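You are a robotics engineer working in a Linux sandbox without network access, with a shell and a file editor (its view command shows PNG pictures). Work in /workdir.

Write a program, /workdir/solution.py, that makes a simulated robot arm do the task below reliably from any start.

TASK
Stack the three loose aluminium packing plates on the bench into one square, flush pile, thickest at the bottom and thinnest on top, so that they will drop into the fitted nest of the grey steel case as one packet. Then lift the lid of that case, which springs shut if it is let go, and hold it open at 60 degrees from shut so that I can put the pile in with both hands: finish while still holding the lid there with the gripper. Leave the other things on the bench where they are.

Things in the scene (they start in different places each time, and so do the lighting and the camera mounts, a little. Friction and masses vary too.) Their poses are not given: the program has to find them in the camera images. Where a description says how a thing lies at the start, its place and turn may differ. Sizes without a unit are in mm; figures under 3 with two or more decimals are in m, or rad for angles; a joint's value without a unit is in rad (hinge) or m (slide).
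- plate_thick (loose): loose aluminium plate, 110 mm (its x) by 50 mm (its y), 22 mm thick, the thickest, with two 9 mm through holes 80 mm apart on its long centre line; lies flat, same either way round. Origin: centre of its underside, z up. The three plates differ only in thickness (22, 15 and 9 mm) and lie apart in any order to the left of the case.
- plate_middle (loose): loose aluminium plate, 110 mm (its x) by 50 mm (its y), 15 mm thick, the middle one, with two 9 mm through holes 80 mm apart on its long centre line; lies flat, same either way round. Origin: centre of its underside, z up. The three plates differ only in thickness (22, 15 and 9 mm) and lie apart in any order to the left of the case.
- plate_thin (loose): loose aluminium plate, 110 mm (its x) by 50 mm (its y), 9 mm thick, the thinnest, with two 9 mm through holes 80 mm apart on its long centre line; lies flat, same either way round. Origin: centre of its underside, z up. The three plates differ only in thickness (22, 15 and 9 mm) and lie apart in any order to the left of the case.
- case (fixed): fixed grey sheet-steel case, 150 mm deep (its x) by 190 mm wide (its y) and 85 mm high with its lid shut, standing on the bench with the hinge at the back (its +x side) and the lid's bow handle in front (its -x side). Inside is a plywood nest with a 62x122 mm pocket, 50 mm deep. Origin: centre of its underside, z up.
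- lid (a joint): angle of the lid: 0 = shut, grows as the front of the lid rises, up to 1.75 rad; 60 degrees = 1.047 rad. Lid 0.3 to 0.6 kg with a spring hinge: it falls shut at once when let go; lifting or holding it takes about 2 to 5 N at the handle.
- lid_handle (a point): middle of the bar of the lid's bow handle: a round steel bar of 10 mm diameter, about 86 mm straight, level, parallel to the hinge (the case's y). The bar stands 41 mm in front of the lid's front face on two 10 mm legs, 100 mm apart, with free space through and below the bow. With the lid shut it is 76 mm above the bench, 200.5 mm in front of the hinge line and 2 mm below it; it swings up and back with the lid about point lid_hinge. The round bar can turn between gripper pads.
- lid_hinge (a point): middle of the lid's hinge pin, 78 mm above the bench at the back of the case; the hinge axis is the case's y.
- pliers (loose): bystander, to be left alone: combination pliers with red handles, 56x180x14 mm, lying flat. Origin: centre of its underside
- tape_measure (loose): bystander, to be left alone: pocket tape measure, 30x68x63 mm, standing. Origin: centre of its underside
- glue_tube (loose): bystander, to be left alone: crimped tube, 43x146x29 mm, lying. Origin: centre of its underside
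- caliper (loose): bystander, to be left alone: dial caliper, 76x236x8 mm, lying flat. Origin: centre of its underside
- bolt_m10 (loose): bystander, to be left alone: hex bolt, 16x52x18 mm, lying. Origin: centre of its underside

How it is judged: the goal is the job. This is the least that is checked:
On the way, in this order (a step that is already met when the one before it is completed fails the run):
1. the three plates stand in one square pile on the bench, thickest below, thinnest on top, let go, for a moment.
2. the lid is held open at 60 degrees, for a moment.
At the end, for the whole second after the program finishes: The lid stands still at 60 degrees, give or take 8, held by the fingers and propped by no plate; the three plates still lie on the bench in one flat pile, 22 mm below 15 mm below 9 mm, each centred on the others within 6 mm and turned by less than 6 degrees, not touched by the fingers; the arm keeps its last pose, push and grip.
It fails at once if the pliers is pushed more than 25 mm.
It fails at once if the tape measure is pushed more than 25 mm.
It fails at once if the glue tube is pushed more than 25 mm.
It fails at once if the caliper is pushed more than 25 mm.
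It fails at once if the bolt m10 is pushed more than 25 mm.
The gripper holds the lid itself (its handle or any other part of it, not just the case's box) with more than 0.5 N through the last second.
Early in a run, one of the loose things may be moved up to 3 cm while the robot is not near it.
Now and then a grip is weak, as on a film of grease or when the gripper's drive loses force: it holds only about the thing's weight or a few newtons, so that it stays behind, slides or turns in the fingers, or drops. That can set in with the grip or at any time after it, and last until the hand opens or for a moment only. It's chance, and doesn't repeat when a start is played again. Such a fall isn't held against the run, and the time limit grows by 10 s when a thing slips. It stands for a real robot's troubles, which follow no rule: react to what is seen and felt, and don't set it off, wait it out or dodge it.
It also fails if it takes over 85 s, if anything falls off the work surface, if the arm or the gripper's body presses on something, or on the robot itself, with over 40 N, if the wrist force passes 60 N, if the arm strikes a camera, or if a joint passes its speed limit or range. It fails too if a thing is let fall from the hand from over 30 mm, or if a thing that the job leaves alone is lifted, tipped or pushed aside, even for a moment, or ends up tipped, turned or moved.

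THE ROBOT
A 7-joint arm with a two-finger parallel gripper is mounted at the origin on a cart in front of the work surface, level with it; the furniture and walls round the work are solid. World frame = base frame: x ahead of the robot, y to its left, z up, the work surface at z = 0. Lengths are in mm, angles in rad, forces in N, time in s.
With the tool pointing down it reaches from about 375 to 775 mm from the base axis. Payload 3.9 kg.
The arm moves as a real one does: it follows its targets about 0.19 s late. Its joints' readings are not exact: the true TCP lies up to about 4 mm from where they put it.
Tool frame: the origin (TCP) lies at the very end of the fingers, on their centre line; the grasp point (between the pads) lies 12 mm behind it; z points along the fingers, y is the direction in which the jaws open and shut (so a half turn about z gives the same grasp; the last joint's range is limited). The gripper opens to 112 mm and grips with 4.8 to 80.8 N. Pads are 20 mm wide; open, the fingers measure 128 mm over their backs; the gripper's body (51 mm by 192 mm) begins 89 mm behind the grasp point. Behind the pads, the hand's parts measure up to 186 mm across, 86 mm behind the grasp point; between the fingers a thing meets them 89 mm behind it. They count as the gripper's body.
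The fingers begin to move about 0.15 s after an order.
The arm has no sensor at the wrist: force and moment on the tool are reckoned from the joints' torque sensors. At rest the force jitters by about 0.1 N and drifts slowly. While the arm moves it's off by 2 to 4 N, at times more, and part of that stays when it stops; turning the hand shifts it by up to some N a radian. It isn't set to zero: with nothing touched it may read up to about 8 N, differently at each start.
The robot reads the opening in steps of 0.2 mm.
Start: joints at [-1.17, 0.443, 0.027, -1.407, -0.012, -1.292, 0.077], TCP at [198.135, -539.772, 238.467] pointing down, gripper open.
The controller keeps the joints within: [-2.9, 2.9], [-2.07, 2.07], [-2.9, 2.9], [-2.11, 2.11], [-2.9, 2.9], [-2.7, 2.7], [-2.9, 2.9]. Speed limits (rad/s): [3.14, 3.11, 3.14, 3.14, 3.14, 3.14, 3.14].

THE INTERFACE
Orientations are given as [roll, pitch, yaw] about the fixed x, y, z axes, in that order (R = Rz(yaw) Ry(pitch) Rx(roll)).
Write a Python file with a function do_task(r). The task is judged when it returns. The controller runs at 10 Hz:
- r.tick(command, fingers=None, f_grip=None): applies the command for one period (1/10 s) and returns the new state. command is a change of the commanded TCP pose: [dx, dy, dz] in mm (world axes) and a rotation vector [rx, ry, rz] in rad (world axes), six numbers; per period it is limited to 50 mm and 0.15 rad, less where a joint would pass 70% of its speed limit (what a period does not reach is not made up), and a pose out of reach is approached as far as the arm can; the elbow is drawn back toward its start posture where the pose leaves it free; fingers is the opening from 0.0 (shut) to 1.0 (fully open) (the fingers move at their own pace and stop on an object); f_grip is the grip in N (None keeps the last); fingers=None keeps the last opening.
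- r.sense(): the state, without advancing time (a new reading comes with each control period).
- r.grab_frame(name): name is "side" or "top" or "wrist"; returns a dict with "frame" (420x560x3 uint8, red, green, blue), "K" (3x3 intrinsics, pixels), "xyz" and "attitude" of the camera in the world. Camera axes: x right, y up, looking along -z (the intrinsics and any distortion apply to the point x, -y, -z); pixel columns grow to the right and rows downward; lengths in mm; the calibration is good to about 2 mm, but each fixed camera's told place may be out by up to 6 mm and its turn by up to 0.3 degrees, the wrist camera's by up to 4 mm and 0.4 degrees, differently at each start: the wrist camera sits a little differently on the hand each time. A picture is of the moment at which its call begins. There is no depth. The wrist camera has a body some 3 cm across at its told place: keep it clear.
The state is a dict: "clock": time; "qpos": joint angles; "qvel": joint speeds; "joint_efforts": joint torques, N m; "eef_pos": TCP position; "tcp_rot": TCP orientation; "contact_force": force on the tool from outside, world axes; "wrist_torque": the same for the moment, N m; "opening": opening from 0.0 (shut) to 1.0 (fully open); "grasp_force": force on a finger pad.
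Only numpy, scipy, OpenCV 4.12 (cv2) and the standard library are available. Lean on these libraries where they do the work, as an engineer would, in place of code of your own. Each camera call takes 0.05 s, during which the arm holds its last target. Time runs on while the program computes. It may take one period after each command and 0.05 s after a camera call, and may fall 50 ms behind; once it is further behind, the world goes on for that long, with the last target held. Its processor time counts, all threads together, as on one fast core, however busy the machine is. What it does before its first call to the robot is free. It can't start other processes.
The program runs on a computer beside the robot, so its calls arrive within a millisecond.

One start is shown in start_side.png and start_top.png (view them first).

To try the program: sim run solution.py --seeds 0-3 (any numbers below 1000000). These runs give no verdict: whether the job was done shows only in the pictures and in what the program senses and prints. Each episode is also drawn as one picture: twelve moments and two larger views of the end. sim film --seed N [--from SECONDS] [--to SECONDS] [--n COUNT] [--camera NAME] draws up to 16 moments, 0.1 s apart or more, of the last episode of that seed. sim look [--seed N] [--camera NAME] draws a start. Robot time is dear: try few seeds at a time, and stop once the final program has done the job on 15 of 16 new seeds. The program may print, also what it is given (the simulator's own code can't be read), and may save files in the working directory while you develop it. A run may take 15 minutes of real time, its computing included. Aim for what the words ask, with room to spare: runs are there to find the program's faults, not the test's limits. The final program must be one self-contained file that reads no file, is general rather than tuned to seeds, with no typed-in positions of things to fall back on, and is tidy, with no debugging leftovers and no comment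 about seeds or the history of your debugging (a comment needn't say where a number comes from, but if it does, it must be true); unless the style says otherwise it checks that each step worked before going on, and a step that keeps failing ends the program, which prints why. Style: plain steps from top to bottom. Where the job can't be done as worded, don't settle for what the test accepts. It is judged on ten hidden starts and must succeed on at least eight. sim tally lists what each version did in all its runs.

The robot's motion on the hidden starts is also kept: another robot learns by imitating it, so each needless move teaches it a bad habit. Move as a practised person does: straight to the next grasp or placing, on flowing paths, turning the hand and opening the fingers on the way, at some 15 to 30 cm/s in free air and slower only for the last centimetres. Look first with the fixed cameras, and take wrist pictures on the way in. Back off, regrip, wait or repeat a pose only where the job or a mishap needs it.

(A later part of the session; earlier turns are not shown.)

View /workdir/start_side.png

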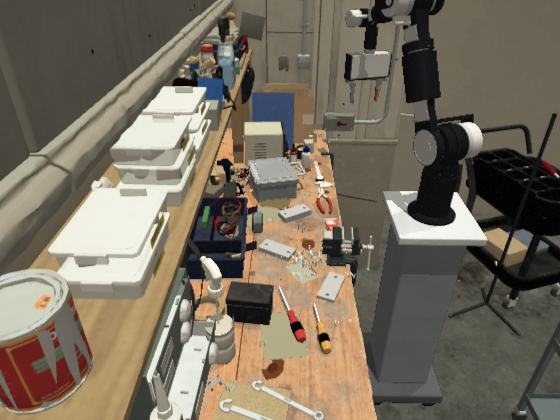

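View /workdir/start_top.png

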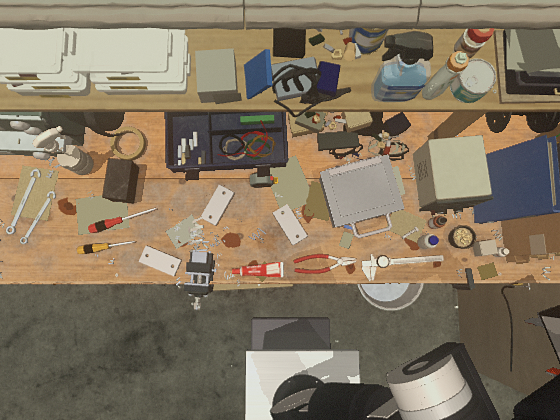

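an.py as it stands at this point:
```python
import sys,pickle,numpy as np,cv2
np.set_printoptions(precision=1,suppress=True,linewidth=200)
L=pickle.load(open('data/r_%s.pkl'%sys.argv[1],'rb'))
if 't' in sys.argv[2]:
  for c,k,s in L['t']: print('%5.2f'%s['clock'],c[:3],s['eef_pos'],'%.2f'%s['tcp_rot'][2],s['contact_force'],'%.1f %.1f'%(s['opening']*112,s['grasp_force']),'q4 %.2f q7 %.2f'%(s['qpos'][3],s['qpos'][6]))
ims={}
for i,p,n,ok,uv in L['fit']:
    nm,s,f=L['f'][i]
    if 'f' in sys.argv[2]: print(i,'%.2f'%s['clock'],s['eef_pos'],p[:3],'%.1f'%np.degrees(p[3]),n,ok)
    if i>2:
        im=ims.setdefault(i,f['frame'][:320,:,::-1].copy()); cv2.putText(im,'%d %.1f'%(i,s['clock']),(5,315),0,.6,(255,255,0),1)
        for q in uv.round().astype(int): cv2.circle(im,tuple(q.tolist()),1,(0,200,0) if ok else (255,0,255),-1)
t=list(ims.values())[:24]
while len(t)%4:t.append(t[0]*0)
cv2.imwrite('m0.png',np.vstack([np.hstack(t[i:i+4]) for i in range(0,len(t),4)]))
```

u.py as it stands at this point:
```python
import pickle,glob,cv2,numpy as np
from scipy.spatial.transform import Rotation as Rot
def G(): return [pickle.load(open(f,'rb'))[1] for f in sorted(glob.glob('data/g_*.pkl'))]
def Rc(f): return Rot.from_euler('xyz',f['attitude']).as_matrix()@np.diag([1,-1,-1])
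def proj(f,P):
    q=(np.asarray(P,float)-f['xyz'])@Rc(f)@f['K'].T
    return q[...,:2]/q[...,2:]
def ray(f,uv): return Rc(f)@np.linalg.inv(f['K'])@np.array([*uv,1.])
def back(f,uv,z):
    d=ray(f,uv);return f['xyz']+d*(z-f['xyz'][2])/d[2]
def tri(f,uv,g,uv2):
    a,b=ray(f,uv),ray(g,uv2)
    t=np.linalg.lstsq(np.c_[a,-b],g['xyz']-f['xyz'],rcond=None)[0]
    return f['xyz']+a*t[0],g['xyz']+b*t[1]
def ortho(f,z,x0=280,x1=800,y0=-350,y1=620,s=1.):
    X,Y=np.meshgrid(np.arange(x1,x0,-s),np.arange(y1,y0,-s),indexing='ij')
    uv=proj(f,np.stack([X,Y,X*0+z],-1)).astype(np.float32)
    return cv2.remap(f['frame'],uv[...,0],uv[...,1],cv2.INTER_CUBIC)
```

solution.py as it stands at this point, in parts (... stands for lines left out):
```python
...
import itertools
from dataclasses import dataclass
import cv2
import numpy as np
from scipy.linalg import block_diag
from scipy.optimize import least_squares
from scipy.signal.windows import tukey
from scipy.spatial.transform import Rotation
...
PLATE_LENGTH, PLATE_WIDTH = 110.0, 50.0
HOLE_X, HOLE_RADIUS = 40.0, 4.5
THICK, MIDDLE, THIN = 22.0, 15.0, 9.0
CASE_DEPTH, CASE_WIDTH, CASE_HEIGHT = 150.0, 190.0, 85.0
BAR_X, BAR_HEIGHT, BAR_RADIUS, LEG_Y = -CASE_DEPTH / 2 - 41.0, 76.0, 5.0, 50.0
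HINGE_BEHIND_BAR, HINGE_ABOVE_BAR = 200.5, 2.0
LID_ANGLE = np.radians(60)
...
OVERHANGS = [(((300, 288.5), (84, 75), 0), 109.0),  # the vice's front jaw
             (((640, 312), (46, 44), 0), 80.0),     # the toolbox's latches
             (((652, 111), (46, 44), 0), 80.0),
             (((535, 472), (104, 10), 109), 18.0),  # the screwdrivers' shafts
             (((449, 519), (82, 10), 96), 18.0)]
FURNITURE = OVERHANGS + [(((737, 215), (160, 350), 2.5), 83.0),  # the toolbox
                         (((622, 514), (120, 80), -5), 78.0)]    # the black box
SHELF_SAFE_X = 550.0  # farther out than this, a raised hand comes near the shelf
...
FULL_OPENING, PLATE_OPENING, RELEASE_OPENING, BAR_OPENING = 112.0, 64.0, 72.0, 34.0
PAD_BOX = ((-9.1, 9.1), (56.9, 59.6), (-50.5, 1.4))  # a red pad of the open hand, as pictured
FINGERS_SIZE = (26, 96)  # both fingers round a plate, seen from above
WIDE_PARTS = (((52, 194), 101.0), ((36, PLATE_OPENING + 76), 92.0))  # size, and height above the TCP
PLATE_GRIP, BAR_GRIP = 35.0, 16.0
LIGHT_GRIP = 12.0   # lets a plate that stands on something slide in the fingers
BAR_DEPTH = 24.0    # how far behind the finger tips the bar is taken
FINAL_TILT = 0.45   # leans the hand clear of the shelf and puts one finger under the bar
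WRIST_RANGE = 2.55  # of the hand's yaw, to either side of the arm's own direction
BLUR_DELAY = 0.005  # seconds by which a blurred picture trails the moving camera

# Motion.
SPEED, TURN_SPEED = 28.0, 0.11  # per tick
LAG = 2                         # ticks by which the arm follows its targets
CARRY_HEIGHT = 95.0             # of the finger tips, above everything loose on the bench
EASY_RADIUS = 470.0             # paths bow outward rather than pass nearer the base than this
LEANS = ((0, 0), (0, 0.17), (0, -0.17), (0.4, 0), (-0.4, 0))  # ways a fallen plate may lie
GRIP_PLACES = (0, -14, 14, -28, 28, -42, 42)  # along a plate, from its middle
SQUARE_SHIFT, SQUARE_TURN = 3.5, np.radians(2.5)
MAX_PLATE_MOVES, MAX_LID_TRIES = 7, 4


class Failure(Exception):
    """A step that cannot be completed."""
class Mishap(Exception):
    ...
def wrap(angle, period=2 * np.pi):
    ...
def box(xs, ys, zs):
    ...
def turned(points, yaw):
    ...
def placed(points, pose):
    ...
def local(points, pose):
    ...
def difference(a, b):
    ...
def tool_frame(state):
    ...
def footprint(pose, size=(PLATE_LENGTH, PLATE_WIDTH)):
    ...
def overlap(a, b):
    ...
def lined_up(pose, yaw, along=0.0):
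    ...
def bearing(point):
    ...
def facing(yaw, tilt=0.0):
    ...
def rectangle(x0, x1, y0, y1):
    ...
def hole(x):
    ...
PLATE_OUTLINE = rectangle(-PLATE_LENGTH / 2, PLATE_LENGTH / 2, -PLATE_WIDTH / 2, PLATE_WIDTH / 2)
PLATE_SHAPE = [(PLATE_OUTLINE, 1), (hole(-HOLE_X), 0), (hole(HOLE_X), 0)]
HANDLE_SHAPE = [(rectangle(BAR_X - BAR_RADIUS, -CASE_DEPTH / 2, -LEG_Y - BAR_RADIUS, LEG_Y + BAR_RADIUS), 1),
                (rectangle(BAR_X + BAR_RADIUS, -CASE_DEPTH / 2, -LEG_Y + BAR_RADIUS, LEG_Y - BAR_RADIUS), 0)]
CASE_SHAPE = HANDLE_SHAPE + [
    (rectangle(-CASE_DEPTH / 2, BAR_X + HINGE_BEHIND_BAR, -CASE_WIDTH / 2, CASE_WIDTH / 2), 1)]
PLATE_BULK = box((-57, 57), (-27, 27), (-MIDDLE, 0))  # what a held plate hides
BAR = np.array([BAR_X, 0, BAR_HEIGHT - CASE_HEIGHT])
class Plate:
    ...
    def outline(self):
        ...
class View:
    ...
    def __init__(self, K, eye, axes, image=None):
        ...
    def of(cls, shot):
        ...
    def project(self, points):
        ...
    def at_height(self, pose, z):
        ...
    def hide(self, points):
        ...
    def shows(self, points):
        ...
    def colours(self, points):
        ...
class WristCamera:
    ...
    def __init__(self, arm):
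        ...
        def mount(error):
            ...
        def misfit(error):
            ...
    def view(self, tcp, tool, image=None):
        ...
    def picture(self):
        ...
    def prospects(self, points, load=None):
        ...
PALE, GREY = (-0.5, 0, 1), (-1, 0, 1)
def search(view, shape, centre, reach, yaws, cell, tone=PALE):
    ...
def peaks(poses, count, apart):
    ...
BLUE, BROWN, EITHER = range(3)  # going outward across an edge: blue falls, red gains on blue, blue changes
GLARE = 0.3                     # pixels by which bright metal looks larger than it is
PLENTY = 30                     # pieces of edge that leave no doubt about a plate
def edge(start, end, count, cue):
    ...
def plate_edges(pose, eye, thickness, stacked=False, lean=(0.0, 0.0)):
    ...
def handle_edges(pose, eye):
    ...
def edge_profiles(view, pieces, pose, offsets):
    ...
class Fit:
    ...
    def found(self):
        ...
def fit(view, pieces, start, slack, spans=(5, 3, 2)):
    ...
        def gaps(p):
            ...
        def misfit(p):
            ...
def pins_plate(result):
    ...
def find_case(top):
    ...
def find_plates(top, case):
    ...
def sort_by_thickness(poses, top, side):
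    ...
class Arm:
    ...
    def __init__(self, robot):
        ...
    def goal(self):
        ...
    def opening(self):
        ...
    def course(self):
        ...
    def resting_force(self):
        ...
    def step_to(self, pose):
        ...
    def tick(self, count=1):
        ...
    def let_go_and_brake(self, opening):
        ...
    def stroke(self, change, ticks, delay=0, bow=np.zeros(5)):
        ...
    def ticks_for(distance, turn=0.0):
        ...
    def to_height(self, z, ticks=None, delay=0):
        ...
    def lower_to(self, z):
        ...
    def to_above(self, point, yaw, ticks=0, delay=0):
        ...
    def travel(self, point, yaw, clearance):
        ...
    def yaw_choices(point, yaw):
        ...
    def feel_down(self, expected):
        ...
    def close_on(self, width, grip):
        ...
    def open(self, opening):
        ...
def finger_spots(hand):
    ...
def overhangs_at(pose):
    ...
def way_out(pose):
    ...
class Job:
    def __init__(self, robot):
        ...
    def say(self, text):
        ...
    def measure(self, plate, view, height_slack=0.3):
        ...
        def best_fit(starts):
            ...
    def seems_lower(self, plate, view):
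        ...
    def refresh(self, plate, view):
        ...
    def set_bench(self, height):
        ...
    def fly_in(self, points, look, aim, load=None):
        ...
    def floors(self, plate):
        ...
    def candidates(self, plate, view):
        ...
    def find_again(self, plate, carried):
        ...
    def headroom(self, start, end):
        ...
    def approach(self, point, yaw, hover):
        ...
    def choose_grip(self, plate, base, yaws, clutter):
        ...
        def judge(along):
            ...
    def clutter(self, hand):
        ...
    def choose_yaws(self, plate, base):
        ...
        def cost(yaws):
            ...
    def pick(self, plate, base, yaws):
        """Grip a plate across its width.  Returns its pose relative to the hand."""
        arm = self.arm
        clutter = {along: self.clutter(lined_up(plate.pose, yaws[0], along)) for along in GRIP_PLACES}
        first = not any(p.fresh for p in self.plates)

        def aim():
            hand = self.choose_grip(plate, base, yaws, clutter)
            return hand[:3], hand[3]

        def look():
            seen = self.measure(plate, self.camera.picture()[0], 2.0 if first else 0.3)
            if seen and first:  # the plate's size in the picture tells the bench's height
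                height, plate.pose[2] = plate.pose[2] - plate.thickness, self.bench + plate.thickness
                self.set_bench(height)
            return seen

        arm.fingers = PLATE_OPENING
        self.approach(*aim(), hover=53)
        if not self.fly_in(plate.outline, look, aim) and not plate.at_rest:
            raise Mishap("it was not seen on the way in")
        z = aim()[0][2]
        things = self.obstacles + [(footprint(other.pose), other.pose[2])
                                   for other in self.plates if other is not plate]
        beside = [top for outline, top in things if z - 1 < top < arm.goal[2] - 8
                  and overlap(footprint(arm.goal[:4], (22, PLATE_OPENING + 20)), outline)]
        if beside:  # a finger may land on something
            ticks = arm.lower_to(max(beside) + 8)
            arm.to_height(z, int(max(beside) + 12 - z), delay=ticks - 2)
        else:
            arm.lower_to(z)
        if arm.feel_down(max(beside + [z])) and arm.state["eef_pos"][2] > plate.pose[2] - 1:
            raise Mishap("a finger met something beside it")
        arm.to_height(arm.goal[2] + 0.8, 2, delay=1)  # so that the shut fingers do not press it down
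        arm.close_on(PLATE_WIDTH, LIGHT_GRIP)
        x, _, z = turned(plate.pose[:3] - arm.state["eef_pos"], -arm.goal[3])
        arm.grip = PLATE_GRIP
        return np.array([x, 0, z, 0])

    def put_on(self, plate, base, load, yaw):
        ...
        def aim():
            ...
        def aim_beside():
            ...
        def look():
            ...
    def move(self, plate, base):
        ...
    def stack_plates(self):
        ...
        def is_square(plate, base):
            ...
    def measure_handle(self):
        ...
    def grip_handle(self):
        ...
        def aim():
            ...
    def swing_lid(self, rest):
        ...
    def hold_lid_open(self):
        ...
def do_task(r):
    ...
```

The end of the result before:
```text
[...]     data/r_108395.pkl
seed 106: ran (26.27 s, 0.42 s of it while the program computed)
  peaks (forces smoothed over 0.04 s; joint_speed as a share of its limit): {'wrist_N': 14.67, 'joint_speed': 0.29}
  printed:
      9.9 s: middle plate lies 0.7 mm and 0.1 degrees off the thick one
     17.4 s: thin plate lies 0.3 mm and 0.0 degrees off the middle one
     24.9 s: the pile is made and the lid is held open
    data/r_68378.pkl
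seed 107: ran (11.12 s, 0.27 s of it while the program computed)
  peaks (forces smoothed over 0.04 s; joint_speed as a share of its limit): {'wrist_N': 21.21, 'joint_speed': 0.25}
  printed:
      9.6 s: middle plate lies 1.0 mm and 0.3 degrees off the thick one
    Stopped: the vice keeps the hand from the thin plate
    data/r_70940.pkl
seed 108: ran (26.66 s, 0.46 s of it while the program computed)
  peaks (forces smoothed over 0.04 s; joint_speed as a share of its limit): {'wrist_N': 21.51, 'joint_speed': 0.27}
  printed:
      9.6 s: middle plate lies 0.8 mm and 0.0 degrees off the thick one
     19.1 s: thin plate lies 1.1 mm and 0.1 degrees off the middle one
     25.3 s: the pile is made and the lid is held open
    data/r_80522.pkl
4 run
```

```bash
cd /workdir && python an.py 70940 f; cp m0.png m1.png; python an.py 80522 t | sed -n 95,190p | awk 'NR%2'; python an.py 80522 n
```

View /workdir/m1.png

```bash
cd /workdir && ls -t pics | head -5
```

```text
2 0.15 [ 198.1 -539.4  237.8] [ 583.5 -155.6   85. ] -3.4 51 True
2 0.15 [ 198.1 -539.4  237.8] [476.  179.7  15. ] 93.7 72 True
2 0.15 [ 198.1 -539.4  237.8] [561.2 302.2  15. ] 75.0 69 True
2 0.15 [ 198.1 -539.4  237.8] [412.2 317.   15. ] 118.5 53 True
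3 4.12 [555.7 277.8 143.1] [560.9 305.4  15. ] 77.2 8 False
3 4.12 [555.7 277.8 143.1] [558.7 308.7  15.6] 75.9 42 True
4 4.37 [559.6 299.5 111.5] [559.1 309.7  15.6] 76.0 51 True
4 4.37 [559.6 299.5 111.5] [559.1 309.7  15.6] 76.0 51 True
5 7.22 [509.6 235.   94.8] [515.9 247.  103.8] -94.5 24 True
5 7.22 [509.6 235.   94.8] [476.  180.9  22.2] 94.7 30 False
5 7.22 [509.6 235.   94.8] [477.2 165.5  22.4] 94.6 50 True
6 9.67 [476.9 163.7  74.9] [476.7 164.7  37.3] -85.1 45 True
6 9.67 [476.9 163.7  74.9] [476.6 164.8  37.2] -85.1 45 True
6 9.67 [476.9 163.7  74.9] [476.1 171.5  37.3] -85.3 24 False
6 9.67 [476.9 163.7  74.9] [476.4 167.1  37.2] -85.2 25 False
6 9.67 [476.9 163.7  74.9] [476.8 163.2  37.2] -85.3 34 True
6 9.67 [476.9 163.7  74.9] [477.2 158.1  37.2] -85.3 30 True
6 9.67 [476.9 163.7  74.9] [476.7 164.8  37.2] -85.1 45 True
6 9.67 [476.9 163.7  74.9] [476.7 164.8  36.4] -85.2 45 True
10.18 [-0.9 10.4  0. ] [458.8 169.  119.5] -1.19 [ 1.2 -0.7 -2.6] 63.9 0.0 q4 -1.83 q7 1.62
10.38 [-0.9 10.4  0. ] [457.1 188.6 120.5] -0.99 [ 2.   0.8 -2.3] 63.9 0.0 q4 -1.82 q7 1.48
10.58 [-0.9 10.4  0. ] [455.8 209.5 122.5] -0.78 [ 0.7  1.4 -2.1] 63.9 0.0 q4 -1.81 q7 1.33
10.78 [-0.9 10.4  0. ] [454.7 230.6 124.8] -0.56 [ 0.3  0.9 -3.1] 63.9 0.0 q4 -1.80 q7 1.17
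10.98 [-0.9 10.4  0. ] [452.8 251.4 124.8] -0.34 [ 2.7  1.1 -2.3] 63.9 0.0 q4 -1.79 q7 1.00
11.18 [-0.9 10.4  0. ] [451.  272.2 124.8] -0.13 [ 0.8  2.5 -2.4] 63.9 0.0 q4 -1.77 q7 0.84
11.38 [-0.9 10.4  0. ] [449.2 293.  124.9] 0.09 [ 0.3 -0.5 -2.1] 63.9 0.0 q4 -1.75 q7 0.68
11.63 [-0.9 10.6  0. ] [446.9 317.9 124.8] 0.34 [ 0.4 -1.4 -2.8] 63.9 0.0 q4 -1.72 q7 0.48
11.83 [-1.  11.3  0. ] [445.6 335.3 125. ] 0.53 [-0.6 -0.2 -3.9] 63.9 0.0 q4 -1.70 q7 0.33
12.03 [-1.  11.6 -5.9] [443.8 357.3 124.3] 0.75 [-0.  -0.1 -2.5] 63.9 0.0 q4 -1.67 q7 0.17
12.23 [ -0.8   8.7 -13.8] [441.2 378.8 114.7] 0.96 [-0.5  0.7 -0. ] 63.9 0.0 q4 -1.65 q7 0.00
12.48 [ -0.1   1.7 -11.8] [438.2 399.2  86.4] 1.15 [-0.9 -1.4 -2.1] 63.9 0.0 q4 -1.64 q7 -0.14
12.68 [ 0.1  0.4 -8.9] [438.6 408.4  65.8] 1.20 [ 1.1 -1.1 -2.7] 63.9 0.0 q4 -1.64 q7 -0.17
12.88 [ 0.   0.  -9.6] [440.  408.7  44.7] 1.21 [-1.  -0.1 -2.1] 63.9 0.0 q4 -1.64 q7 -0.18
13.08 [ 0.   0.  -7.2] [439.4 407.9  24.6] 1.21 [ 0.1 -1.9 -3.7] 63.9 0.0 q4 -1.65 q7 -0.19
13.28 [ 0.   0.  -1.1] [438.4 407.7   9.4] 1.21 [ 0.8 -1.4 -2.5] 63.9 0.0 q4 -1.65 q7 -0.20
13.48 [0.  0.  0.4] [437.1 406.7   3.6] 1.21 [ 1.5  1.2 -1.4] 61.3 0.0 q4 -1.65 q7 -0.21
13.68 [0. 0. 0.] [436.6 406.3   3.2] 1.21 [ 0.7  0.7 -2.4] 49.7 12.0 q4 -1.65 q7 -0.22
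13.88 [0.  0.  3.3] [437.8 407.4   4.2] 1.21 [-0.1 -0.1 -3.9] 49.5 35.0 q4 -1.64 q7 -0.23
14.08 [ 0.   0.  19.5] [437.1 407.4   7.6] 1.21 [-0.6 -1.3 -4.7] 49.5 35.0 q4 -1.64 q7 -0.25
14.28 [ 0.1 -1.2 19.5] [437.8 407.5  39.8] 1.21 [ 0.7 -1.3 -4.6] 49.5 35.0 q4 -1.61 q7 -0.27
14.48 [ 0.7 -8.   3.3] [438.8 405.7  76.9] 1.18 [-0.4 -1.2 -3.3] 49.5 35.0 q4 -1.59 q7 -0.26
14.68 [  0.9 -10.7   0. ] [441.7 394.   93.5] 1.05 [ 0.5  0.2 -3.6] 49.5 35.0 q4 -1.58 q7 -0.17
14.88 [  0.9 -10.7   0. ] [442.5 372.9  96.1] 0.84 [ 0.1  0.8 -3.9] 49.5 35.0 q4 -1.60 q7 -0.03
15.08 [  0.9 -10.7   0. ] [444.2 351.8  96.4] 0.63 [ 0.7  0.5 -3.1] 49.5 35.0 q4 -1.62 q7 0.12
15.28 [  0.9 -10.7   0. ] [446.  330.5  96.5] 0.41 [-0.5  0.2 -3.4] 49.5 35.0 q4 -1.65 q7 0.27
15.48 [  0.9 -10.7   0. ] [447.8 309.2  96.5] 0.20 [ 0.4  0.7 -2.5] 49.5 35.0 q4 -1.67 q7 0.43
15.79 [  0.9 -10.7   0. ] [450.3 280.8  96.7] -0.09 [ 0.8  1.3 -4.6] 49.5 35.0 q4 -1.69 q7 0.63
15.99 [  0.9 -10.6   0. ] [451.3 266.   96.5] -0.25 [ 0.1  0.6 -3.8] 49.5 35.0 q4 -1.70 q7 0.75
16.29 [  0.9 -10.5   0. ] [453.1 240.2  96.7] -0.52 [ 0.9  1.2 -2. ] 49.5 35.0 q4 -1.72 q7 0.94
16.49 [  0.9 -10.5   0. ] [453.4 227.   96.6] -0.68 [ 0.9  0.8 -3. ] 49.5 35.0 q4 -1.73 q7 1.06
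16.69 [  0.8 -10.4   0. ] [455.2 207.1  96.8] -0.89 [ 1.3  3.5 -2.1] 49.5 35.0 q4 -1.74 q7 1.21
16.89 [ 0.6 -7.8 -5.6] [457.6 186.8  97.2] -1.10 [ 1.1  3.  -2.2] 49.5 35.0 q4 -1.75 q7 1.36
17.09 [ 0.1 -1.2 -9.6] [460.4 171.5  91.5] -1.27 [ 2.9  1.9 -4.5] 49.5 35.0 q4 -1.77 q7 1.48
17.29 [ 0.   0.  -6.3] [461.  160.9  73.6] -1.34 [ 2.2  0.6 -3.4] 49.5 35.0 q4 -1.79 q7 1.52
17.49 [ 0.   0.  -3.4] [458.9 160.3  56.2] -1.35 [ 2.3  0.1 -3.7] 49.5 35.0 q4 -1.81 q7 1.53
17.69 [ 0.  0. -1.] [458.7 159.3  47.7] -1.35 [ 2.7  2.3 -2.8] 49.5 35.0 q4 -1.82 q7 1.54
17.89 [ 0.   0.  -1.1] [458.8 158.8  44.2] -1.35 [ 3.4  3.  -1.3] 49.5 35.0 q4 -1.83 q7 1.55
18.09 [ 0.   0.  -1.1] [458.6 158.7  41.5] -1.35 [ 1.7  1.4 -1. ] 49.7 12.0 q4 -1.83 q7 1.56
18.29 [ 0.  0. -1.] [458.6 158.5  39.3] -1.35 [ 0.3  1.8 10.6] 49.7 12.0 q4 -1.84 q7 1.57
18.49 [0. 0. 0.] [458.5 158.2  37.7] -1.35 [ 2.4  1.5 -0.2] 52.6 0.0 q4 -1.84 q7 1.57
18.69 [0.  0.  2.9] [457.8 158.   37.7] -1.35 [ 1.5  1.3 -2.2] 70.8 0.0 q4 -1.84 q7 1.58
18.89 [ 0.   0.  17.2] [457.8 157.8  45.5] -1.35 [ 3.4  1.5 -2.6] 72.0 0.0 q4 -1.84 q7 1.59
19.09 [ 0.   0.  17.2] [457.1 157.5  73. ] -1.35 [ 2.2  1.8 -2.7] 72.0 0.0 q4 -1.83 q7 1.61
19.41 [  0.9 -11.3   7.9] [458.  157.  110.4] -1.35 [ 3.   0.8 -3.7] 72.0 0.0 q4 -1.79 q7 1.64
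19.61 [  2.1 -26.6   0. ] [460.2 141.1 126.2] -1.38 [ 1.9  3.  -1.5] 72.0 0.0 q4 -1.79 q7 1.64
19.81 [  2.1 -27.4   0. ] [468.3  94.3 132.5] -1.45 [ 1.8  1.1 -2.5] 58.5 0.0 q4 -1.79 q7 1.62
20.01 [  2.1 -27.4   0. ] [472.6  39.6 133.3] -1.54 [ 2.4  0.6 -2.2] 36.0 0.0 q4 -1.80 q7 1.58
```

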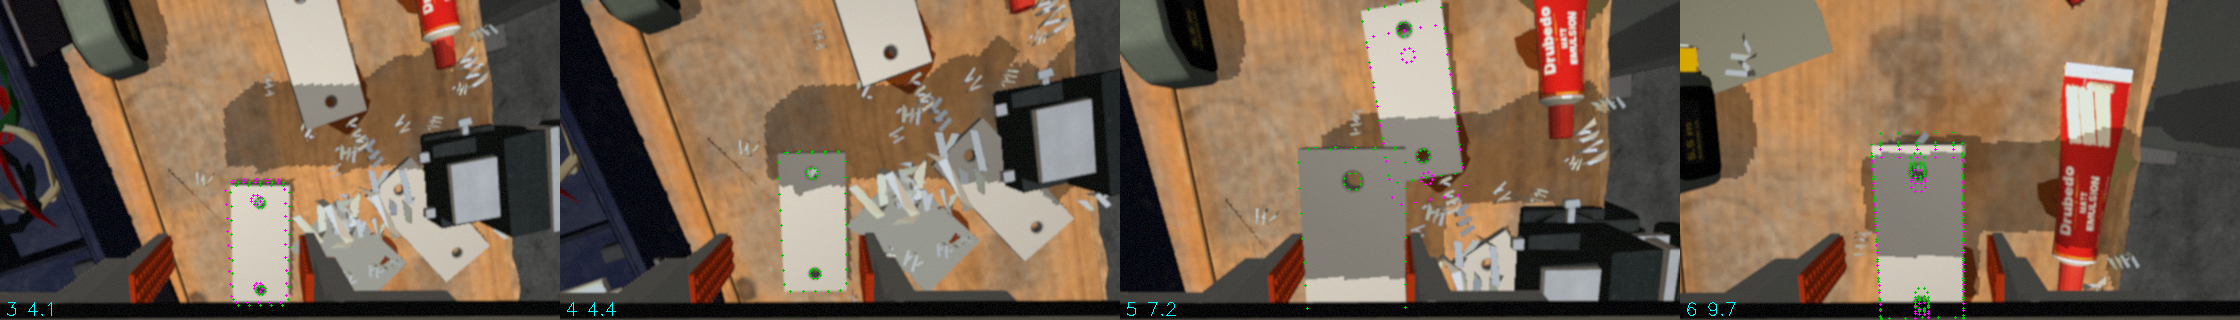

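```text
film_85_108.png
film_85_107.png
film_85_106.png
film_85_105.png
film_81_105.png
```

```bash
cd /workdir && cat > mc.py <<'E'
import numpy as np,pickle,os
from solution import *
from u import G
if not os.path.exists('data/pp.pkl'):
    P=[]
    for f in G():
        t=View.of(f['top']); P+=find_plates(t,find_case(t))
    pickle.dump(P,open('data/pp.pkl','wb'))
P=pickle.load(open('data/pp.pkl','rb')); rng=np.random.default_rng(0)
need=[]
for p in P:
  for k in range(20):
    q=p+[*rng.normal(size=2)*14,0,rng.normal()*.25]
    n=99
    for a in (0,14,28,42,49,56,63,70,77,84):
        if any(not any(overlap(footprint(lined_up(q,0,s*a),sz),FURNITURE[0][0]) for sz,h in WIDE_PARTS) for s in(1,-1)): n=a;break
    need.append(n)
    if n>42 and rng.random()<.25: print(q[:2].round(),np.degrees(q[3]).round(),n)
v,c=np.unique(need,return_counts=True); print(dict(zip(v.tolist(),(100*c/len(need)).round(1).tolist())))
E
python mc.py
```

```text
[395. 294.] 114.0 49
[400. 334.] 134.0 49
[397. 293.] 107.0 56
[422. 310.] 97.0 56
[418. 298.] 87.0 56
[364. 348.] 115.0 49
{0: 96.3, 14: 1.2, 28: 0.8, 42: 0.8, 49: 0.2, 56: 0.3, 63: 0.1, 70: 0.1}
```

```bash
cd /workdir && cat > e.py <<'E'
exec(open('ed.py').read())
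rep("GRIP_PLACES = (0, -14, 14, -28, 28, -42, 42)  # along","GRIP_PLACES = (0, -14, 14, -28, 28, -42, 42, -48, 48, -54, 54)  # along")
rep("        arm.grip = PLATE_GRIP\n        return","        arm.grip = PLATE_GRIP * (1 + abs(x) / 60)  # harder off the middle, where its weight would turn it\n        return")
save()
E
python e.py; cat solution.py hook.py > dev.py; sim run dev.py --seeds 107 | grep -v drawn;  python an.py 70940 f | tail -22; python an.py 70940 t | sed -n 112,200p | awk 'NR%2'
```

View /workdir/m0.png

```text
seed 107: ran (14.46 s, 0.56 s of it while the program computed)
  peaks (forces smoothed over 0.04 s; joint_speed as a share of its limit): {'wrist_N': 21.22, 'joint_speed': 0.25}
  printed:
      9.6 s: middle plate lies 1.0 mm and 0.3 degrees off the thick one
     10.8 s: thin plate: it was not seen on the way in
     12.9 s: thin plate lies 173.7 mm and 25.4 degrees off the middle one
    Stopped: the vice keeps the hand from the thin plate
    data/r_70940.pkl
1 run
10 11.40 [437.3 269.2  55.7] [450.  290.4   9.1] 118.8 8 False
10 11.40 [437.3 269.2  55.7] [447.3 298.3   9.2] 116.8 14 False
10 11.40 [437.3 269.2  55.7] [445.3 291.8   9.1] 122.6 6 False
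10 11.40 [437.3 269.2  55.7] [449.5 292.7   9.2] 121.6 13 False
10 11.40 [437.3 269.2  55.7] [447.3 298.3   9.2] 116.8 14 False
10 11.40 [437.3 269.2  55.7] [412.1 321.8   9.2] 123.2 9 False
10 11.40 [437.3 269.2  55.7] [475.4 197.3  14.3] -85.7 17 False
10 11.40 [437.3 269.2  55.7] [475.3 197.1   8.7] -85.5 18 False
10 11.40 [437.3 269.2  55.7] [475.5 196.3  18.3] -85.5 18 False
10 11.40 [437.3 269.2  55.7] [481.2 200.    2.8] -82.9 14 False
10 11.40 [437.3 269.2  55.7] [476.4 198.1   8.1] -85.0 11 False
10 11.40 [437.3 269.2  55.7] [469.5 242.5  14.2] -78.5 13 False
10 11.40 [437.3 269.2  55.7] [469.6 243.8  14.4] -77.9 17 False
10 11.40 [437.3 269.2  55.7] [469.4 242.3  11.2] -79.0 14 False
10 11.40 [437.3 269.2  55.7] [470.9 243.7   8. ] -78.0 13 False
10 11.40 [437.3 269.2  55.7] [470.1 245.    4.6] -79.7 17 False
10 11.40 [437.3 269.2  55.7] [475.2 310.    4.2] 12.9 9 False
10 11.40 [437.3 269.2  55.7] [383.6 196.   11.2] -12.0 15 False
11 12.99 [411.9 319.  200.4] [413.8 320.2   9.2] 120.3 23 False
11 12.99 [411.9 319.  200.4] [410.7 325.5   9.2] 120.4 48 True
11 12.99 [411.9 319.  200.4] [410.8 325.4   9.1] 120.3 45 True
11 12.99 [411.9 319.  200.4] [410.8 325.9   7.4] 120.4 47 True
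12.24 [-2.1  4.  19.7] [438.9 270.7 141.1] -1.07 [-1.   0.5  0.9] 63.9 0.0 q4 -1.73 q7 1.73
12.44 [-8.6 15.8  3.1] [435.6 278.1 181.6] -1.07 [ 1.2 -1.8  2.2] 63.9 0.0 q4 -1.68 q7 1.74
12.64 [-2.1  4.   0. ] [422.3 300.9 196.7] -1.08 [0.  1.1 1.5] 63.9 0.0 q4 -1.65 q7 1.79
12.84 [0. 0. 0.] [413.3 316.  199.6] -1.07 [ 1.3 -0.4 -0.3] 63.9 0.0 q4 -1.65 q7 1.82
```

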